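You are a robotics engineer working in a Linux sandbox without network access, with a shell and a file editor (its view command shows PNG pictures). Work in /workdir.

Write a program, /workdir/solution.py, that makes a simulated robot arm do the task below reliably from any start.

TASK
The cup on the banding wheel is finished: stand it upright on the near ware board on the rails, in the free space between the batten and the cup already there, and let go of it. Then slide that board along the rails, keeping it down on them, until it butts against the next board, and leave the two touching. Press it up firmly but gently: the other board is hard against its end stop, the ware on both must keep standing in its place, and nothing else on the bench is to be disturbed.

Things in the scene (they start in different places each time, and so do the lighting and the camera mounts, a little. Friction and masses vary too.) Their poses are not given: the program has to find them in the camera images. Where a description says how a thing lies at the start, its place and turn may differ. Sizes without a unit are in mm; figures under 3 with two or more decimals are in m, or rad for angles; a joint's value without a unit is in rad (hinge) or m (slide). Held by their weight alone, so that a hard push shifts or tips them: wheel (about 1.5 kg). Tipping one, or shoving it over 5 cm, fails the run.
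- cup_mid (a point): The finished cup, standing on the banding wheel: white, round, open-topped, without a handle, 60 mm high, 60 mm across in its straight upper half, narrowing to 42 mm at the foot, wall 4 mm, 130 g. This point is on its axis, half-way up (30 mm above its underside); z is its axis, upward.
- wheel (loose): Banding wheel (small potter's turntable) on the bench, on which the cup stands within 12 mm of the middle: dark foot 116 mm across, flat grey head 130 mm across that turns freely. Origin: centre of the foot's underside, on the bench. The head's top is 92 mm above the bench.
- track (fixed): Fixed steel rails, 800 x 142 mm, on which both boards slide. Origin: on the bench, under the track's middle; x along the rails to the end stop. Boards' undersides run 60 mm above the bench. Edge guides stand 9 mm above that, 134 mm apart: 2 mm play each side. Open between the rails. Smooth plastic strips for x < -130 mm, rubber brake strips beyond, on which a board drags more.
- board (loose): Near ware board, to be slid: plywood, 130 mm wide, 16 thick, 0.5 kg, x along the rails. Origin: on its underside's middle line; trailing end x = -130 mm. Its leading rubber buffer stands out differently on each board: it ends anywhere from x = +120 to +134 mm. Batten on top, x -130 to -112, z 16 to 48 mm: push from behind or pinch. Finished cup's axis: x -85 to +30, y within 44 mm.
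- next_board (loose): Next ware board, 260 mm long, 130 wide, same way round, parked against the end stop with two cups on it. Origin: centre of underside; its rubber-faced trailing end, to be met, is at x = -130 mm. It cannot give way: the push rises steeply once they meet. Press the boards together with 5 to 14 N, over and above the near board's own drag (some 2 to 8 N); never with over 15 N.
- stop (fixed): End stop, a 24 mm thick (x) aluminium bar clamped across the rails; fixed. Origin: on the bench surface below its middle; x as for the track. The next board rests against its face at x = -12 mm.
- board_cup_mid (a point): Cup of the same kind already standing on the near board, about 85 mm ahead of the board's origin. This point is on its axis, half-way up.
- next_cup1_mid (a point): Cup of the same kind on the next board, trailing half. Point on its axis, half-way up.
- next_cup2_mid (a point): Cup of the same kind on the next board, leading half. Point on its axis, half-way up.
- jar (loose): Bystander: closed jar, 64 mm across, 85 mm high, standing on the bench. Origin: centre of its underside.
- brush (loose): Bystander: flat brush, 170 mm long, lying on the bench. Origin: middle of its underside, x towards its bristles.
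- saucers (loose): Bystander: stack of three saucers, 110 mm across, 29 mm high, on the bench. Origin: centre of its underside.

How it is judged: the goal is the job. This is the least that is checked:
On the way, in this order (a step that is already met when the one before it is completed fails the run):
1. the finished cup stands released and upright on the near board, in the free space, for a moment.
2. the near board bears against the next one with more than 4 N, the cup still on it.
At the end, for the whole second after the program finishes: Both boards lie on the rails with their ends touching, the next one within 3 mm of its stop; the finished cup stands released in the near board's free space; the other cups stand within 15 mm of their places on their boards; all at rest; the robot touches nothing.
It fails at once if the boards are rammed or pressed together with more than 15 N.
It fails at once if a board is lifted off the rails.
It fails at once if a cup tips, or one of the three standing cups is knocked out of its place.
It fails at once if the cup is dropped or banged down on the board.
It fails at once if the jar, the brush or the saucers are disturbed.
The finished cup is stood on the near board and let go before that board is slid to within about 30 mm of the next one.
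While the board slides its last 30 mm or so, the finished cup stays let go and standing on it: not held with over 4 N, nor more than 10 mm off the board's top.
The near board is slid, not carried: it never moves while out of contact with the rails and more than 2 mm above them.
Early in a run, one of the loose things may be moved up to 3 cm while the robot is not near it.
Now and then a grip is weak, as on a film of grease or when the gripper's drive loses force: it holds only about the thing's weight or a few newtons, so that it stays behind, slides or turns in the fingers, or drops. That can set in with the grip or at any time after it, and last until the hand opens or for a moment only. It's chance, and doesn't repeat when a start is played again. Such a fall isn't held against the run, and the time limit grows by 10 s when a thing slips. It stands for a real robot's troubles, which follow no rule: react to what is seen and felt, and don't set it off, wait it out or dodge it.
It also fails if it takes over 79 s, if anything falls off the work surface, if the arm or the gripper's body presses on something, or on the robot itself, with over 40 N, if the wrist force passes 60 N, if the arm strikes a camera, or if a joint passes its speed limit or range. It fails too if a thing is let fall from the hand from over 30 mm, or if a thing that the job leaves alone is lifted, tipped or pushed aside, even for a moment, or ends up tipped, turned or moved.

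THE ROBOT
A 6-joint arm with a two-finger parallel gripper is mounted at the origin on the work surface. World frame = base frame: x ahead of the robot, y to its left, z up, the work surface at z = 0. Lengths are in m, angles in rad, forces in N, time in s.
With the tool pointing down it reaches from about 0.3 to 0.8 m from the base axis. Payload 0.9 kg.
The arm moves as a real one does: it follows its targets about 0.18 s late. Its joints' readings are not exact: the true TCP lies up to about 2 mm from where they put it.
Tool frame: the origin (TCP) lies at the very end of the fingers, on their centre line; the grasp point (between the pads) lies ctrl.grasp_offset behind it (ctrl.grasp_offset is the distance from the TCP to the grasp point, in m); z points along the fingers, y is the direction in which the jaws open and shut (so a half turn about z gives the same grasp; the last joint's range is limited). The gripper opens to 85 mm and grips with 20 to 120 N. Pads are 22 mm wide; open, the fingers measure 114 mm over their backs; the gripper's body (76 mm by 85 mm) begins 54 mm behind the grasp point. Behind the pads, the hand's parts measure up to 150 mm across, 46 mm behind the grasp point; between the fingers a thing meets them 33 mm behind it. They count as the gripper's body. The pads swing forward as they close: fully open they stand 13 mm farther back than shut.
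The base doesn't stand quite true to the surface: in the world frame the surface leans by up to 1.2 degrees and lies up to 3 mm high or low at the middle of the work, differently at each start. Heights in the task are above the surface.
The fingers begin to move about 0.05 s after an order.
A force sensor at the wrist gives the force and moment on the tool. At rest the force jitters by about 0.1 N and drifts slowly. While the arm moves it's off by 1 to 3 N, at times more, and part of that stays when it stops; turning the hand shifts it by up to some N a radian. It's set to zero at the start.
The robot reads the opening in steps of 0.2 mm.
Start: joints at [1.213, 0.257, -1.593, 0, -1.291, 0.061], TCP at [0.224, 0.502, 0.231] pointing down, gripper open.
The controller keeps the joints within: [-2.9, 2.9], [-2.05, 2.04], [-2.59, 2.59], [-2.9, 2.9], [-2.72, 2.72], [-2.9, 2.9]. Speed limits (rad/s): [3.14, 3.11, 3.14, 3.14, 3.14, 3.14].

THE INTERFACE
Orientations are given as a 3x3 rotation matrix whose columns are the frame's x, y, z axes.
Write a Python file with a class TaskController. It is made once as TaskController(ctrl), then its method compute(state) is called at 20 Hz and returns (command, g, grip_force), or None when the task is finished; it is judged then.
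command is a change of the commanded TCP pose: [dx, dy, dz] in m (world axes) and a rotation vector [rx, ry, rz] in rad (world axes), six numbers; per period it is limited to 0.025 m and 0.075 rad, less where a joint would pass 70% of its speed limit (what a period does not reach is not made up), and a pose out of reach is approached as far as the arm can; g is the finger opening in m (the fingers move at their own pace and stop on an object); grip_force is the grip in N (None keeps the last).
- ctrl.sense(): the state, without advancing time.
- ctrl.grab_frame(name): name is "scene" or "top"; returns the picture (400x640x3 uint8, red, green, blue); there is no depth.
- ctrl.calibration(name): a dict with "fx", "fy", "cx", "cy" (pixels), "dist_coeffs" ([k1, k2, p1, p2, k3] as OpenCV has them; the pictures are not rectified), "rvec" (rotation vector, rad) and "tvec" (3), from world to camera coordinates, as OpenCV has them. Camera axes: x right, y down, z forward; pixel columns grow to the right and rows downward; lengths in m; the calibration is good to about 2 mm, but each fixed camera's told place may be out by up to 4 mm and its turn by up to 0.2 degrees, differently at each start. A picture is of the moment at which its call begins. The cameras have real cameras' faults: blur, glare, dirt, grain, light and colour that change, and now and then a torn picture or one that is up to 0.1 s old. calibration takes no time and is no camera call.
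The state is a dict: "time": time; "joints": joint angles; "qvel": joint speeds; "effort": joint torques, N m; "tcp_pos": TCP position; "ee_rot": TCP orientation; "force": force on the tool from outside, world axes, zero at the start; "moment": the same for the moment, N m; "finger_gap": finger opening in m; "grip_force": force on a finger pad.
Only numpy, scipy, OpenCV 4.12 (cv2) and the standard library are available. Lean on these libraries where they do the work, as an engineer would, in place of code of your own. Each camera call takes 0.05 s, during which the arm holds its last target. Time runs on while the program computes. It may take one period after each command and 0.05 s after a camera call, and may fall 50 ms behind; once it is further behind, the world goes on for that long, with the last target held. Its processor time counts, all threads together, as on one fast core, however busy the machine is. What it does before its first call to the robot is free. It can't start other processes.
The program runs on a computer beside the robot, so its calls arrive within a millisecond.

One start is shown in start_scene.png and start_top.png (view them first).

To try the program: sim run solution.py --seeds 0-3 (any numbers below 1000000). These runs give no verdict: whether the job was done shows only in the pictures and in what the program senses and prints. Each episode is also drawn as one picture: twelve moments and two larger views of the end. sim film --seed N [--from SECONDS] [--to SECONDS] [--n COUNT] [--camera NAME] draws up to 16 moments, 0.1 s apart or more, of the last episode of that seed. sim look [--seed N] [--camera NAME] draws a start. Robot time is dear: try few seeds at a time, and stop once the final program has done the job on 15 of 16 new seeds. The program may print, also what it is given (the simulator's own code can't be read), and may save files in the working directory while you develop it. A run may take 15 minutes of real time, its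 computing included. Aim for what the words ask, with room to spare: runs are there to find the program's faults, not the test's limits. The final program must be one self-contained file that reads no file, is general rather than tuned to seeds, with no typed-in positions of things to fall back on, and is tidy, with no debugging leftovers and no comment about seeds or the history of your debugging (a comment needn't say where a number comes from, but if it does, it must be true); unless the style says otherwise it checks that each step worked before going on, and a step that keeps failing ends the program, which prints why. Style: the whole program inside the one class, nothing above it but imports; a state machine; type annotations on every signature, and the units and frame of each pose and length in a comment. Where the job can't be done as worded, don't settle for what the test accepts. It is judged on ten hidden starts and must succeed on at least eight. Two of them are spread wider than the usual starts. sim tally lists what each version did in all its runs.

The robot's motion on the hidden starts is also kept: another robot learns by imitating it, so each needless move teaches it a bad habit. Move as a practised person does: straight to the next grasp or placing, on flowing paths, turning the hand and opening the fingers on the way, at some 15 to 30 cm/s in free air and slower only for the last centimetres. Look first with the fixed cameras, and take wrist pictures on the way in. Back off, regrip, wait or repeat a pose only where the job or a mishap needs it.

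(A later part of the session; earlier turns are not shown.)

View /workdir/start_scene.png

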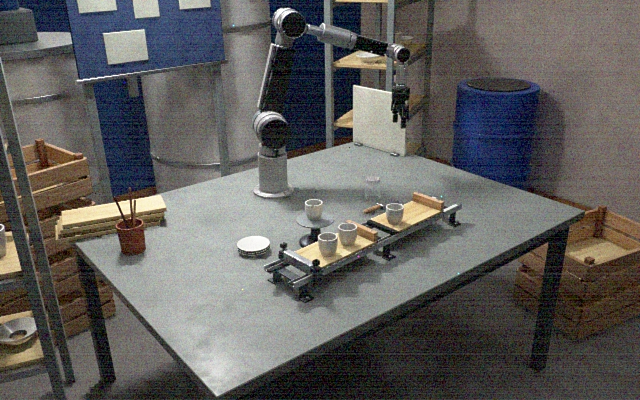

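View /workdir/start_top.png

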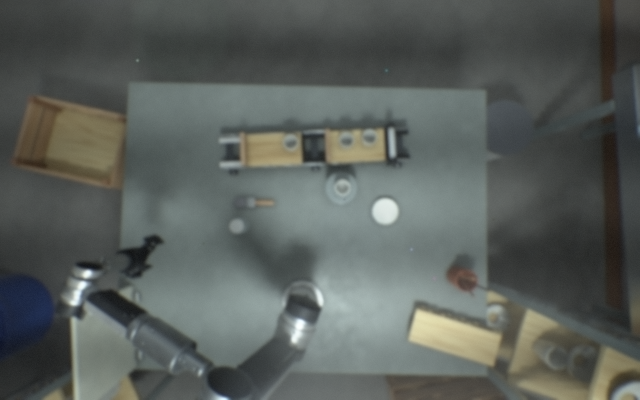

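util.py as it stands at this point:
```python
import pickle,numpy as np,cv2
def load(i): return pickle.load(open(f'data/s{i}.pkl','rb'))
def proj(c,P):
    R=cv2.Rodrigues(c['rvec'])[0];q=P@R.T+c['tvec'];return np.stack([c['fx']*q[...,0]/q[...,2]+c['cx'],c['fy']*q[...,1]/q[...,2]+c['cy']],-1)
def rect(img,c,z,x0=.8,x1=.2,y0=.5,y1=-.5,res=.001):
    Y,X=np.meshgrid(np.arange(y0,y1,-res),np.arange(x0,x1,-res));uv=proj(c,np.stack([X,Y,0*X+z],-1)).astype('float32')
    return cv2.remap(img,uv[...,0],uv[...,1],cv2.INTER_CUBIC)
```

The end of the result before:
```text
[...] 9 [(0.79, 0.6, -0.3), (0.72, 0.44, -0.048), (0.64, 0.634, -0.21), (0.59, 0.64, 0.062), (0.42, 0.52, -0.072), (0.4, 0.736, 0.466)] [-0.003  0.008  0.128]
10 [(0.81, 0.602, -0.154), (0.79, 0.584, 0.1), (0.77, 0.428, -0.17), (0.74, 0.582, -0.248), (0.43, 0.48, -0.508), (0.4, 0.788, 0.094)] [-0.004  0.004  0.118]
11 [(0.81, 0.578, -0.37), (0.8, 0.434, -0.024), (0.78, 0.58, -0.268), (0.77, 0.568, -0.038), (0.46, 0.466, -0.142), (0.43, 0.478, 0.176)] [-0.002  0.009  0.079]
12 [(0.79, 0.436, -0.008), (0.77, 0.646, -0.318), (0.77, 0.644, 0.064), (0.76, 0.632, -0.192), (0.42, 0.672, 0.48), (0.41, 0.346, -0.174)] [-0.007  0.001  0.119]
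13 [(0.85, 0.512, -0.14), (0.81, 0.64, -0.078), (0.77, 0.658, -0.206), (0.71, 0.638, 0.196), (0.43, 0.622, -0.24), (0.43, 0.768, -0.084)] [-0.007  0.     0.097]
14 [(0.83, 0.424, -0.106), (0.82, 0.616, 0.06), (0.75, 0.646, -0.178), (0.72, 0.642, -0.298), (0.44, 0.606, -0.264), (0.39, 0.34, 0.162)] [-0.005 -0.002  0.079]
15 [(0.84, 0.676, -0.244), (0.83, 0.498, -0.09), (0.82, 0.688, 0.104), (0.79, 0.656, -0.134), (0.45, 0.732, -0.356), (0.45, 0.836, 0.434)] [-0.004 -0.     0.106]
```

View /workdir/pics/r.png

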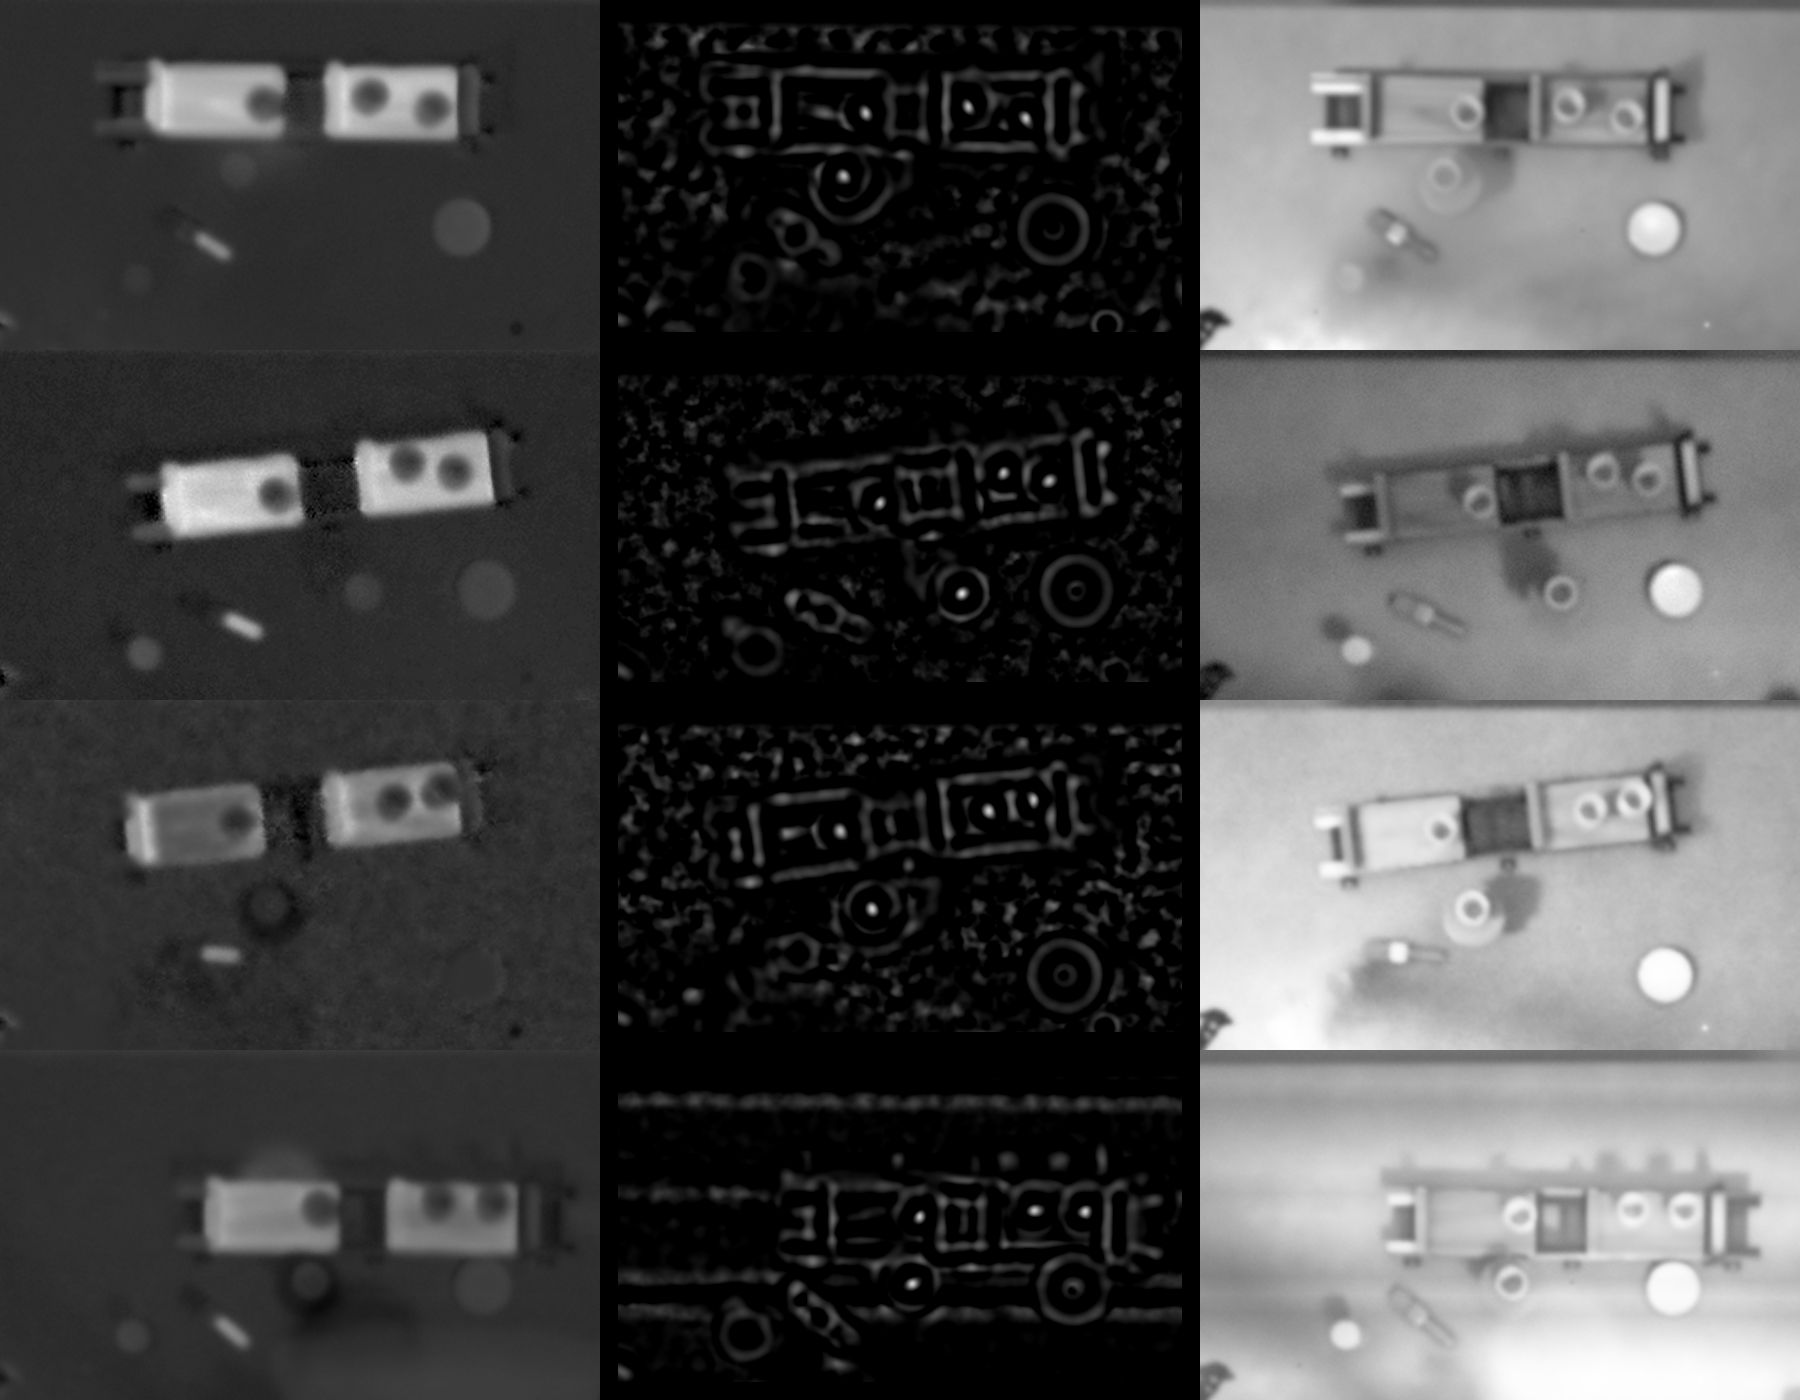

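```bash
cd /workdir; cat > perc.py <<'E'
import cv2
import numpy as np
from scipy import ndimage
class P:
    BOARD_TOP=.076;BATTEN_TOP=.108;WHEEL_TOP=.092;CUP_HEIGHT=.06
    def __init__(self,cal):
        self.cal=cal
    def _plan(self,image,camera,centre,axes,half,step):
        cal=self.cal[camera]
        K=np.array([[cal['fx'],0,cal['cx']],[0,cal['fy'],cal['cy']],[0,0,1]])
        rot=cv2.Rodrigues(np.asarray(cal['rvec'],float))[0]
        n=np.round(np.asarray(half)/step).astype(int)
        edges=axes[:,:2]*step
        corner=centre-edges@n
        H=np.column_stack([rot@edges,rot@corner+np.ravel(cal['tvec'])])
        mx,my=cv2.initUndistortRectifyMap(K,np.asarray(cal['dist_coeffs'],float),np.linalg.inv(H),np.eye(3),tuple(2*n+1),cv2.CV_32FC1)
        return cv2.remap(image,mx,my,cv2.INTER_CUBIC,borderMode=cv2.BORDER_REPLICATE)
    def rings(self,image,camera,centre,reach,step,r0=.026,w=.008,R=.037):
        n=round(R/step);a=np.arange(-n,n+1)*step;r=np.hypot(*np.meshgrid(a,a))
        T=np.exp(-((r-r0)/w)**2).astype('float32');M=(r<R).astype('float32')
        v=self._plan(image,camera,centre,np.eye(3),(reach+n*step,)*2,step)
        s=cv2.matchTemplate(v,T,cv2.TM_CCOEFF_NORMED,mask=M)
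        _,m,_,uv=cv2.minMaxLoc(s)
        return centre[:2]+(np.array(uv)-(len(s)-1)/2)*step,m
E
cat > p2.py <<'E'
from util import *
from perc import P
W=[(.55,.114),(.51,-.082),(.42,-.13),(.536,.048),(.452,.054),(.424,-.086),(.434,-.112),(.414,-.122),(.484,.056),(.44,-.048),(.428,-.17),(.434,-.024),(.436,-.008),(.512,-.14),(.424,-.106),(.498,-.09)]
T=[];S=[]
for i in range(16):
    d=load(i);p=P(d['cal']);top=np.median(d['top'][:3],0).astype('float32');sc=np.median(d['scene'][:3],0).astype('float32')
    c=np.r_[W[i],.14]
    a,ma=p.rings(top.mean(2),'top',c,.02,.0005)
    a2,ma2=p.rings(top.mean(2),'top',c,.02,.0005,R=.03)
    a3,ma3=p.rings(top.mean(2),'top',c,.02,.0005,R=.04,r0=.027,w=.005)
    b,mb=p.rings(sc.mean(2),'scene',np.r_[a,.152],.03,.001,r0=.028,w=.005,R=.036)
    b2,mb2=p.rings(sc.mean(2),'scene',np.r_[a,.152],.03,.001,r0=.028,w=.006,R=.031)
    cc=d['cal']['scene'];o=-cv2.Rodrigues(cc['rvec'])[0].T@cc['tvec'];u=(a-o[:2]);u/=np.linalg.norm(u);A=np.array([u,[-u[1],u[0]]])
    print(i,round(ma,2),((a2-a)*1e3).round(1),round(ma2,2),((a3-a)*1e3).round(1),round(ma3,2),'scene',(A@(b-a)*1e3).round(1),round(mb,2),(A@(b2-a)*1e3).round(1),round(mb2,2))
    def nz(x): x=x-x.min();return (x/x.max()*255).astype('uint8')
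    t=nz(p._plan(top.mean(2),'top',np.r_[a,.14],np.eye(3),(.06,.06),.0005));cv2.circle(t,(120,120),60,0);T.append(t)
    t=nz(p._plan(sc.mean(2),'scene',np.r_[b,.152],np.eye(3),(.06,.06),.0005));cv2.circle(t,(120,120),60,0);S.append(t)
cv2.imwrite('pics/r.png',np.vstack([np.hstack(x) for x in(T[:8],S[:8],T[8:],S[8:])]))
E
python p2.py
```

View /workdir/pics/r.png

```text
0 0.73 [-3.  -1.5] 0.91 [0. 0.] 0.64 scene [36.   6.6] 0.8 [36.   6.6] 0.96
1 0.8 [-1.5 -0.5] 0.81 [0. 0.] 0.75 scene [-13.2   3.3] 0.73 [-13.2   3.3] 0.91
2 0.84 [-1.  -0.5] 0.98 [0.5 0. ] 0.73 scene [-15.   -0.2] 0.75 [-15.   -0.2] 0.83
3 0.82 [-1.  -0.5] 0.85 [0. 0.] 0.73 scene [15.6  0.7] 0.83 [15.6  0.7] 0.94
4 0.75 [-0.5 -1.5] 0.94 [0.5 0.5] 0.63 scene [10.7  1.5] 0.84 [10.7  1.5] 0.91
5 0.9 [-0.5  0.5] 0.95 [0.  0.5] 0.79 scene [-5.2  4.8] 0.86 [-5.9  4.2] 0.94
6 0.85 [-0.5  1. ] 0.95 [-0.5  0. ] 0.76 scene [ 2. -1.] 0.8 [ 0.6 -0.8] 0.91
7 0.89 [0. 1.] 0.98 [-0.5  0. ] 0.8 scene [-22.2  -5.2] 0.69 [-22.2  -5.2] 0.8
8 0.84 [-1.  -1.5] 0.96 [0.5 0. ] 0.71 scene [6.  5.3] 0.81 [5.3 6.1] 0.96
9 0.76 [-2.  0.] 0.96 [0.5 0. ] 0.65 scene [11.7 -4.5] 0.55 [12.4 -5.2] 0.61
10 0.77 [-0.5  0.5] 0.77 [0.  0.5] 0.71 scene [-3.7 -5.1] 0.78 [-3.7 -5.1] 0.96
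11 0.84 [0. 0.] 0.93 [0. 0.] 0.73 scene [-10.5   1.7] 0.78 [-10.5   1.7] 0.86
12 0.82 [-1. -1.] 0.94 [0. 0.] 0.7 scene [-21.9   1.2] 0.51 [-21.9   1.2] 0.58
13 0.87 [-0.5  1. ] 0.94 [0. 0.] 0.78 scene [-10.3   3.4] 0.85 [-10.3   3.4] 0.97
14 0.85 [-1.  0.] 0.97 [ 0.  -0.5] 0.73 scene [3.2 2.4] 0.39 [3.2 2.4] 0.62
15 0.85 [ 0.5 -0.5] 0.93 [0. 0.] 0.75 scene [-5.  -0.3] 0.7 [-5.  -0.3] 0.82
```

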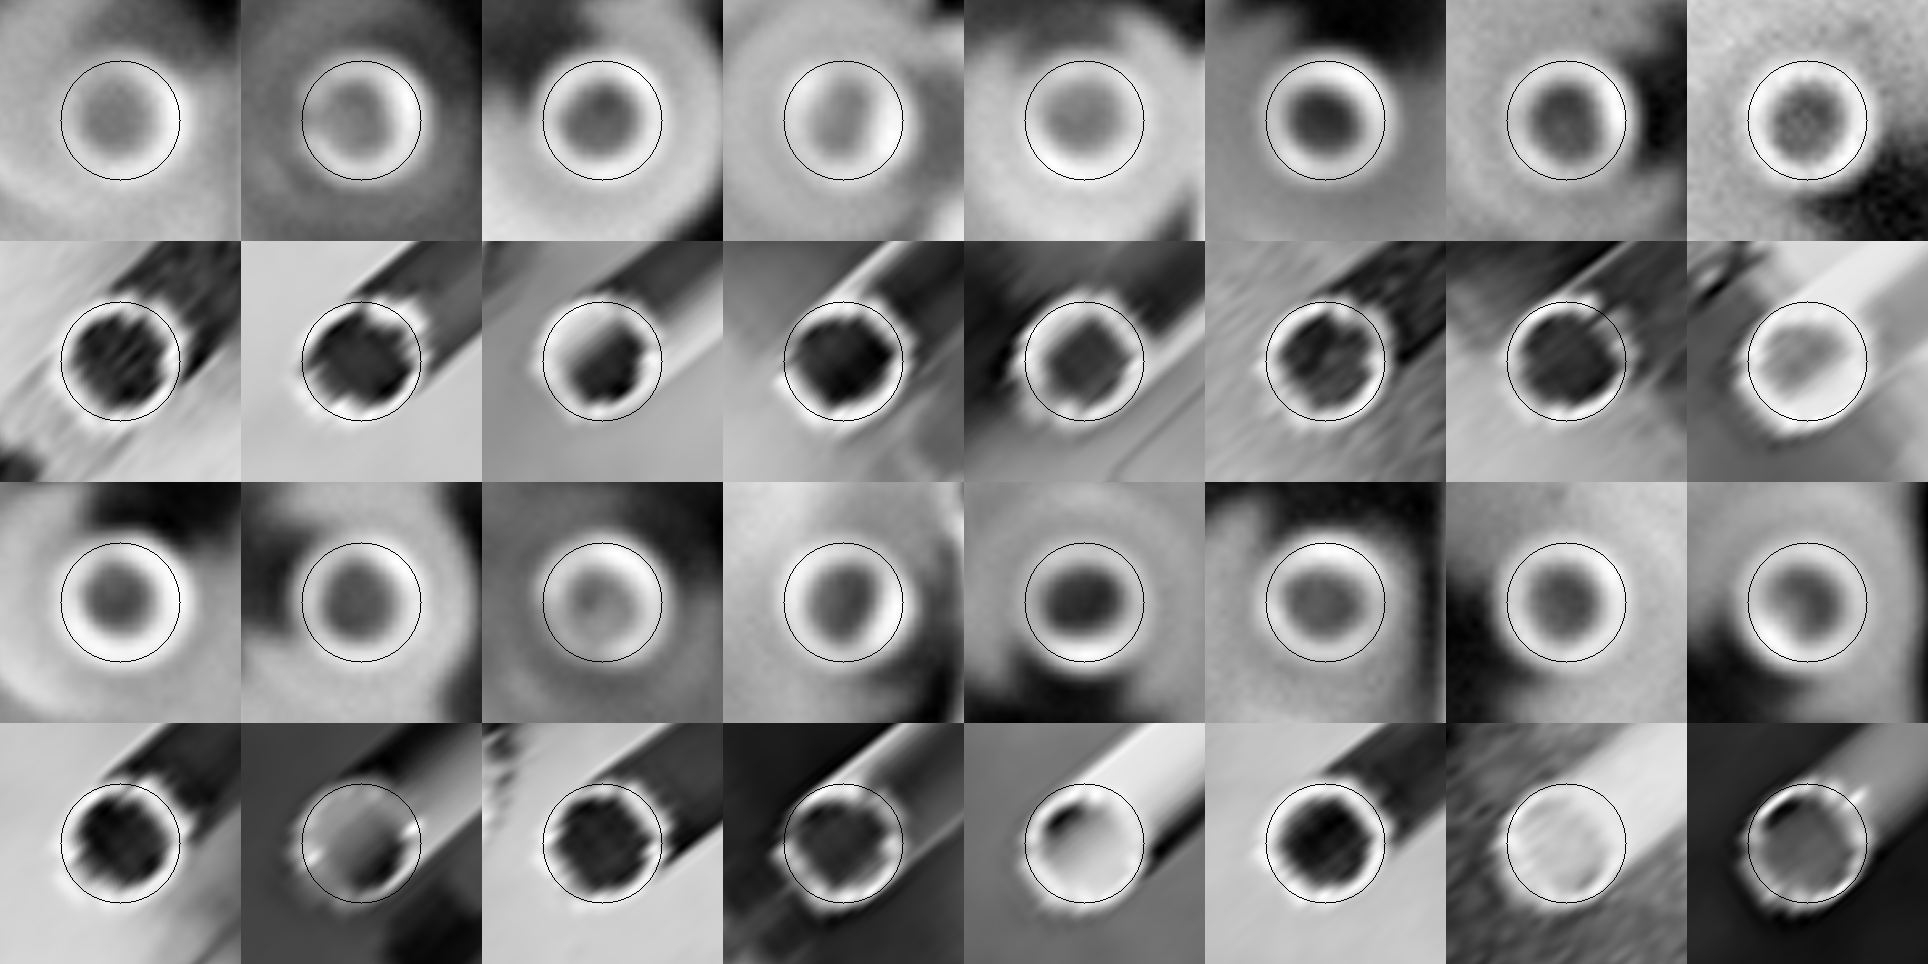

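```bash
cd /workdir; cat > solution.py <<'E'
import cv2
import numpy as np
from scipy import ndimage
from scipy.interpolate import BSpline
from scipy.spatial.transform import Rotation, Slerp


class TaskController:
    BOARD_TOP = 0.076
    BATTEN_TOP = 0.108
    WHEEL_TOP = 0.092
    CUP_HEIGHT = 0.060
    UP = np.array([0.0, 0.0, 1.0])

    def __init__(self, ctrl):
        self.ctrl = ctrl
        self.cal = {n: ctrl.calibration(n) for n in ("top", "scene")}
        self.now = ctrl.sense()
        self.sent_pos = self.now["tcp_pos"].copy()
        self.sent_rot = Rotation.from_matrix(self.now["ee_rot"])
        self.aim_pos, self.aim_rot = self.sent_pos.copy(), self.sent_rot
        self.opening = 0.085
        self.path = None
        self.forces = []
        self._enter(self._survey)

    def compute(self, state):
        self.now = state
        self.forces.append(state["force"])
        self.phase()
        if self.phase is None:
            return None
        if self.path is not None:
            self._follow()
        move = self.aim_pos - self.sent_pos
        move *= min(1.0, 0.0249 / max(np.linalg.norm(move), 1e-9))
        turn = (self.aim_rot * self.sent_rot.inv()).as_rotvec()
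        turn *= min(1.0, 0.074 / max(np.linalg.norm(turn), 1e-9))
        self.sent_pos = self.sent_pos + move
        self.sent_rot = Rotation.from_rotvec(turn) * self.sent_rot
        return np.r_[move, turn], self.opening, 30.0

    def _enter(self, phase):
        self.phase, self.since = phase, self.now["time"]

    def _age(self):
        return self.now["time"] - self.since

    def _survey(self):
        top = self._picture("top", 3)
        self._find_boards(top)
        self.now = self.ctrl.sense()
        grasp = np.r_[self.cup, self.WHEEL_TOP + self.CUP_HEIGHT - 0.017 - self.ctrl.grasp_offset]
        self.grasp = grasp
        back = self.aim_pos - grasp
        back[2] = 0
        back /= np.linalg.norm(back)
        self._go([grasp + 0.15 * back + 0.10 * self.UP, grasp + 0.10 * self.UP, grasp + 0.03 * self.UP, grasp], self._hand(0, 0), 0.25)
        self._enter(self._reach)

    def _reach(self):
        if self._arrived(0.002):
            self.opening = 0.04
            self._enter(self._grip)

    def _grip(self):
        if self._age() > 0.7:
            spot = self.board + self.axes @ [-0.03, 0, self.grasp[2] - self.WHEEL_TOP + self.BOARD_TOP]
            self.spot = spot
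            h = self.grasp[2] + 0.075
            self._go([np.r_[self.grasp[:2], h], np.r_[self.grasp[:2], h], np.r_[spot[:2], h], np.r_[spot[:2], h], spot - 0.015 * self.UP], self._hand(0, 0), 0.2, 0.032, 0.015)
            self._enter(self._carry)

    def _carry(self):
        if self.now["tcp_pos"][2] < self.spot[2] + 0.012 and self.path is not None:
            base = np.median(self.forces[-8:-2], axis=0)
            if self.now["force"][2] - base[2] > 2.5 or self._arrived(0.002):
                self.path = None
                self.aim_pos[2] = self.now["tcp_pos"][2]
                self._enter(self._settle)

    def _settle(self):
        if self._age() > 0.4:
            self.opening = 0.085
            self._enter(self._release)

    def _release(self):
        if self.now["finger_gap"] > 0.078:
            p = self.aim_pos
            b = self.board + self.axes @ [-0.130 - 0.011 - 0.02, 0, 0.082]
            self._go([p + 0.04 * self.UP, b + 0.07 * self.UP - 0.015 * self.axes[:, 0], b - 0.01 * self.axes[:, 0], b], self._hand(0, 0.1), 0.2)
            self._enter(self._behind)

    def _behind(self):
        if (self.now["tcp_pos"] - self.spot) @ self.axes[:, 0] < -0.05:
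            self.opening = 0.0
        if self._arrived(0.003):
            travel = self.pitch - 0.25 + 0.02 + 0.015
            self._go([self.aim_pos + self.axes[:, 0] * travel], self.aim_rot, 0.05, 0.045, 0.005)
            self.slow = self.aim_pos @ self.axes[:, 0] + travel - 0.042
            self.base = None
            self._enter(self._slide)

    def _slide(self):
        x = self.axes[:, 0]
        if self.now["tcp_pos"] @ x > self.slow:
            if self.base is None:
                self.base = -np.median(self.forces[-4:], axis=0) @ x
            if -self.now["force"] @ x > self.base + 6 or self._arrived(0.002):
                self.path = None
                self._enter(self._press)

    def _press(self):
        if self._age() > 1.0:
            p = self.aim_pos - 0.02 * self.axes[:, 0]
            self._go([p, p + 0.08 * self.UP], self.aim_rot, 0.1)
            self._enter(self._leave)

    def _leave(self):
        if self._arrived(0.003):
            self._enter(None)

    def _hand(self, yaw, lean):
        level = Rotation.from_matrix(self.axes) * Rotation.from_euler("ZYX", [yaw, -lean, np.pi])
        both = [level, level * Rotation.from_rotvec([0, 0, np.pi])]
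        return min(both, key=lambda r: (r * self.aim_rot.inv()).magnitude())

    def _go(self, points, rot, speed, crawl=0.0, crawl_speed=0.0):
        control = np.vstack([self.aim_pos, *points])
        k = min(2, len(control) - 1)
        knots = np.r_[np.zeros(k), np.linspace(0, 1, len(control) - k + 1), np.ones(k)]
        curve = BSpline(knots, control, k)(np.linspace(0, 1, 400))
        ds = np.linalg.norm(np.diff(curve, axis=0), axis=1) + 1e-9
        s = np.cumsum(ds) - ds / 2
        left = ds.sum() - s
        a = 0.6
        v = np.minimum(speed, np.sqrt(2 * a * np.minimum(s, left)))
        v = np.minimum(v, np.sqrt(crawl_speed**2 + 2 * a * np.maximum(left - crawl, 0)))
        times = np.r_[0, np.cumsum(ds / v)]
        self.path = curve
        self.times = times
        self.turn_time = np.interp(0.8 * (ds.sum() - crawl), s, times[1:])
        self.slerp = Slerp([0, 1], Rotation.concatenate([self.aim_rot, rot]))
        self.clock, self.tick = 0.0, self.now["time"] - 0.05

    def _follow(self):
        self.clock += min(self.now["time"] - self.tick, 0.1)
        self.tick = self.now["time"]
        self.aim_pos = np.array([np.interp(self.clock, self.times, c) for c in self.path.T])
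        u = min(self.clock / self.turn_time, 1.0)
        self.aim_rot = self.slerp(u * u * (3 - 2 * u))

    def _arrived(self, tol):
        late = self.clock - self.times[-1]
        return late > 0.6 or (late >= 0 and np.linalg.norm(self.now["tcp_pos"] - self.aim_pos) < tol)

    def _picture(self, camera, count=1):
        frames = [self.ctrl.grab_frame(camera) for _ in range(count)]
        if count == 3:
            a, b, c = frames
            return np.maximum(np.minimum(a, b), np.minimum(np.maximum(a, b), c)).astype(np.float32)
        return frames[0].astype(np.float32)

    def _plan(self, image, camera, centre, axes, half, step):
        cal = self.cal[camera]
        lens = np.array([[cal["fx"], 0, cal["cx"]], [0, cal["fy"], cal["cy"]], [0, 0, 1]])
        rot = cv2.Rodrigues(np.asarray(cal["rvec"], float))[0]
        n = np.round(np.asarray(half) / step).astype(int)
        edges = axes[:, :2] * step
        rays = np.column_stack([rot @ edges, rot @ (centre - edges @ n) + np.ravel(cal["tvec"])])
        maps = cv2.initUndistortRectifyMap(lens, np.asarray(cal["dist_coeffs"], float), np.linalg.inv(rays), np.eye(3), tuple(2 * n + 1), cv2.CV_32FC1)
        return cv2.remap(image, *maps, cv2.INTER_LINEAR, borderMode=cv2.BORDER_REPLICATE)

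    def _rings(self, image, camera, centre, half, step, count=1):
        n = round(0.037 / step)
        r = np.hypot(*np.mgrid[-n:n + 1, -n:n + 1]) * step
        disc = r < 0.037
        ring = np.exp(-(((r - 0.026) / 0.008) ** 2))
        ring = np.float32((ring - ring[disc].mean()) * disc)
        view = self._plan(cv2.transform(image, np.array([[0.2, 0.3, 0.5]])), camera, centre, np.eye(3), np.add(half, n * step), step)
        view -= view.mean()
        mean = np.float32(disc / disc.sum())
        match = cv2.matchTemplate(view, ring / np.linalg.norm(ring), cv2.TM_CCORR)
        var = cv2.matchTemplate(view**2, mean, cv2.TM_CCORR) - cv2.matchTemplate(view, mean, cv2.TM_CCORR) ** 2
        score = match / np.sqrt(disc.sum() * (np.maximum(var, 0) + 4.0))
        found = []
        for _ in range(count):
            _, best, _, cell = cv2.minMaxLoc(score)
            found.append((centre[:2] + (np.array(cell) - (np.array(score.shape[::-1]) - 1) / 2) * step, best))
            cv2.circle(score, cell, round(0.045 / step), 0, -1)
        return found

    def _wood(self, image, camera):
        bench = self._plan(image, camera, np.array([0.5, 0, 0]), np.eye(3), (0.25, 0.45), 0.02)
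        red, _, blue = np.median(bench.reshape(-1, 3), axis=0)
        return np.float32(image[..., 0] / red - image[..., 2] / blue)

    def _edge(self, wood, camera, centre, axes, half):
        view = self._plan(wood, camera, centre, axes, np.add(half, (0.008, 0)), 0.001)
        rise = ndimage.gaussian_filter1d(np.median(view, axis=0), 3.0, order=1)[8:-8]
        return (np.argmax(rise) - (len(rise) - 1) / 2) * 0.001

    def _find_boards(self, top):
        wood = self._wood(top, "top")
        centre, half, step = np.array([0.55, 0.0, self.BOARD_TOP]), np.array([0.36, 0.64]), 0.004
        view = self._plan(wood, "top", centre, np.eye(3), half, step)
        mask = np.uint8(view > 0.45 * np.percentile(view, 97.5))
        mask = cv2.morphologyEx(mask, cv2.MORPH_OPEN, np.ones((3, 3), np.uint8))
        blobs = []
        for c in cv2.findContours(mask, cv2.RETR_EXTERNAL, cv2.CHAIN_APPROX_SIMPLE)[0]:
            mid, size, _ = cv2.minAreaRect(c)
            blobs.append((abs(max(size) * step - 0.25) + abs(min(size) * step - 0.13), centre[:2] - half + np.array(mid) * step))
        blobs.sort(key=lambda b: b[0])
        mids = [b[1] for b in blobs[:2]]
        cups = self._rings(top, "top", np.r_[centre[:2], 0.132], half, 0.003, 6)
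        on = [[c for c, s in cups[:4] if np.linalg.norm(c - m) < 0.125 and abs(np.linalg.det([c-m, (mids[1]-mids[0])/np.linalg.norm(mids[1]-mids[0])]))<0.065] for m in mids]
        if len(on[0]) > len(on[1]):
            mids.reverse(); on.reverse()
        d = mids[1] - mids[0]
        self.axes = Rotation.from_euler("z", np.arctan2(d[1], d[0])).as_matrix()
        x, y = self.axes[:, 0], self.axes[:, 1]
        mid_line = []
        for m in mids:
            for along in (-0.07, -0.035, 0, 0.035, 0.07):
                p = np.r_[m, self.BOARD_TOP] + along * x
                e = [self._edge(wood, "top", p - s * 0.065 * y, np.column_stack([s * y, x]), (0.015, 0.015)) for s in (1, -1)]
                mid_line.append((p + y * (e[0] - e[1]) / 2)[:2])
        line = cv2.fitLine(np.float32(mid_line) * 1000, cv2.DIST_HUBER, 0, 0.01, 0.001).ravel()
        d = line[:2] * np.sign(line[:2] @ d)
        self.axes = Rotation.from_euler("z", np.arctan2(d[1], d[0])).as_matrix()
        x = self.axes[:, 0]
        ends = []
        for m in mids:
            p = np.r_[line[2:] / 1000, self.BATTEN_TOP]
            p = p + x * ((m - p[:2]) @ x[:2] - 0.125)
            ends.append(p + x * self._edge(wood, "top", p, self.axes, (0.03, 0.05)))
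        self.board = (ends[0] + 0.13 * x) * [1, 1, 0]
        self.pitch = (ends[1] - ends[0]) @ x
        rest = [c for c, s in cups if not any(c is o for o in on[0] + on[1])]
        self.cup = self._rings(top, "top", np.r_[rest[0], 0.142], (0.012, 0.012), 0.001)[0][0]
        front = self._edge(wood, "top", self.board + self.axes @ [0.12, 0, 0.076], -self.axes, (0.02, 0.06))
        print([round(b[0], 3) for b in blobs[:3]], [round(s, 2) for c, s in cups], [len(o) for o in on], self.board.round(3), np.degrees(np.arctan2(x[1], x[0])).round(1), "pitch", self.pitch.round(3), "front", round(.12 - front, 3), "cups", [((np.r_[c, 0] - self.board) @ self.axes)[:2].round(3) for c in (self.cup, on[0][0])])
E
cat > logtail.py <<'E'

import pickle as _pk, time as _tm
_Base = TaskController
class TaskController(_Base):
    def __init__(s, ctrl):
        s._log=[]; s._pics=[]; s._name='data/run_%d.pkl'%_tm.time_ns()
        class C:
            grasp_offset=ctrl.grasp_offset
            calibration=staticmethod(ctrl.calibration); sense=staticmethod(ctrl.sense)
            @staticmethod
            def grab_frame(n):
                f=ctrl.grab_frame(n); s._pics.append((s.now['time'],n,f)); return f
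        _Base.__init__(s,C)
        s._f=open(s._name,'wb'); _pk.dump(s.cal,s._f)
    def compute(s,st):
        ph=s.phase.__name__; t=_tm.process_time()
        r=_Base.compute(s,st)
        _pk.dump(dict(st,ph=ph,sent=s.sent_pos.copy(),g=s.opening,axes=getattr(s,'axes',None),board=getattr(s,'board',None),cpu=_tm.process_time()-t,pics=s._pics),s._f); s._pics=[]; s._f.flush()
        if r is None or s.phase.__name__!=ph: print('%.2f %s>'%(st['time'],ph),end=' ')
        return r
E
cat > go.sh <<'E'
#!/bin/bash
# usage: go.sh first last
cat solution.py logtail.py > dev.py
for s in $(seq $1 $2); do sim run dev.py --seeds $s; mv data/run_*.pkl data/r$s.pkl; done
E
chmod +x go.sh
cat > off.py <<'E'
from util import *
import solution,time
for i in range(16):
    d=load(i)
    class C:
        grasp_offset=.0187;k=0
        def calibration(s,n):return d['cal'][n]
        def sense(s):return d['state']
        def grab_frame(s,n): s.k+=1;return d[n][s.k%5]
    t=solution.TaskController(C());t0=time.process_time();t.compute(d['state']);print('   cpu',round(time.process_time()-t0,3))
E
python off.py
```

```text
[0.016, 0.026] [0.72, 0.69, 0.67, 0.63, 0.41, 0.41] [1, 2] [0.699 0.162 0.   ] -90.6 pitch 0.349 front 0.123 cups [array([ 0.051, -0.149]), array([ 0.093, -0.022])]
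   cpu 0.072
[0.019, 0.023, 0.283] [0.77, 0.73, 0.72, 0.68, 0.42, 0.4] [1, 2] [0.634 0.249 0.   ] -81.9 pitch 0.371 front 0.119 cups [array([ 0.31, -0.17]), array([ 0.066, -0.024])]
   cpu 0.057
[0.014, 0.022, 0.291] [0.79, 0.69, 0.68, 0.58, 0.45, 0.42] [1, 2] [0.551 0.197 0.   ] -85.4 pitch 0.368 front 0.12 cups [array([ 0.314, -0.157]), array([0.072, 0.015])]
   cpu 0.049
[0.008, 0.016, 0.301] [0.79, 0.7, 0.67, 0.61, 0.45, 0.37] [1, 2] [0.658 0.121 0.   ] -90.7 pitch 0.369 front 0.126 cups [array([ 0.075, -0.121]), array([0.085, 0.007])]
   cpu 0.07
[0.012, 0.024, 0.285] [0.74, 0.71, 0.63, 0.57, 0.41, 0.4] [1, 2] [0.586 0.141 0.   ] -90.6 pitch 0.367 front 0.12 cups [array([ 0.089, -0.133]), array([0.066, 0.013])]
   cpu 0.042
[0.012, 0.016, 0.3] [0.86, 0.78, 0.77, 0.68, 0.46, 0.41] [1, 2] [0.609 0.207 0.   ] -88.7 pitch 0.367 front 0.119 cups [array([ 0.288, -0.192]), array([ 0.078, -0.001])]
   cpu 0.048
[0.016, 0.018, 0.309] [0.81, 0.75, 0.75, 0.66, 0.52, 0.48] [1, 2] [0.638 0.189 0.   ] -87.4 pitch 0.397 front 0.123 cups [array([ 0.291, -0.219]), array([0.072, 0.005])]
   cpu 0.049
[0.014, 0.022, 0.289] [0.82, 0.75, 0.71, 0.67, 0.51, 0.42] [1, 2] [0.608 0.129 0.   ] -83.6 pitch 0.382 front 0.122 cups [array([ 0.229, -0.221]), array([ 0.086, -0.02 ])]
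   cpu 0.045
[0.03, 0.033, 0.288] [0.82, 0.75, 0.73, 0.67, 0.5, 0.44] [1, 2] [0.648 0.206 0.   ] -83.8 pitch 0.392 front 0.126 cups [array([ 0.131, -0.18 ]), array([ 0.085, -0.017])]
   cpu 0.041
[0.008, 0.02, 0.293] [0.72, 0.7, 0.58, 0.56, 0.42, 0.39] [1, 2] [0.621 0.153 0.   ] -89.0 pitch 0.382 front 0.124 cups [array([ 0.198, -0.183]), array([0.09 , 0.021])]
   cpu 0.047
[0.008, 0.02, 0.288] [0.76, 0.75, 0.74, 0.69, 0.38, 0.36] [1, 2] [0.605 0.183 0.   ] -90.2 pitch 0.362 front 0.123 cups [array([ 0.354, -0.175]), array([ 0.081, -0.019])]
   cpu 0.047
[0.011, 0.02, 0.285] [0.78, 0.78, 0.72, 0.72, 0.5, 0.45] [1, 2] [0.567 0.05  0.   ] -90.3 pitch 0.353 front 0.125 cups [array([ 0.075, -0.133]), array([0.089, 0.002])]
   cpu 0.055
[0.012, 0.016, 0.312] [0.78, 0.75, 0.75, 0.66, 0.42, 0.41] [1, 2] [0.622 0.152 0.   ] -89.3 pitch 0.386 front 0.121 cups [array([ 0.157, -0.187]), array([0.089, 0.023])]
   cpu 0.045
[0.008, 0.012, 0.328] [0.82, 0.74, 0.73, 0.6, 0.44, 0.43] [1, 2] [0.638 0.262 0.   ] -88.4 pitch 0.386 front 0.116 cups [array([ 0.398, -0.138]), array([ 0.064, -0.   ])]
   cpu 0.048
[0.007, 0.02, 0.28] [0.82, 0.68, 0.65, 0.65, 0.39, 0.38] [1, 2] [0.604 0.131 0.   ] -82.7 pitch 0.357 front 0.123 cups [array([ 0.213, -0.21 ]), array([0.072, 0.006])]
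   cpu 0.049
[0.008, 0.022, 0.298] [0.82, 0.78, 0.75, 0.7, 0.4, 0.4] [1, 2] [0.671 0.193 0.   ] -90.9 pitch 0.363 front 0.124 cups [array([ 0.287, -0.169]), array([0.088, 0.021])]
   cpu 0.055
```

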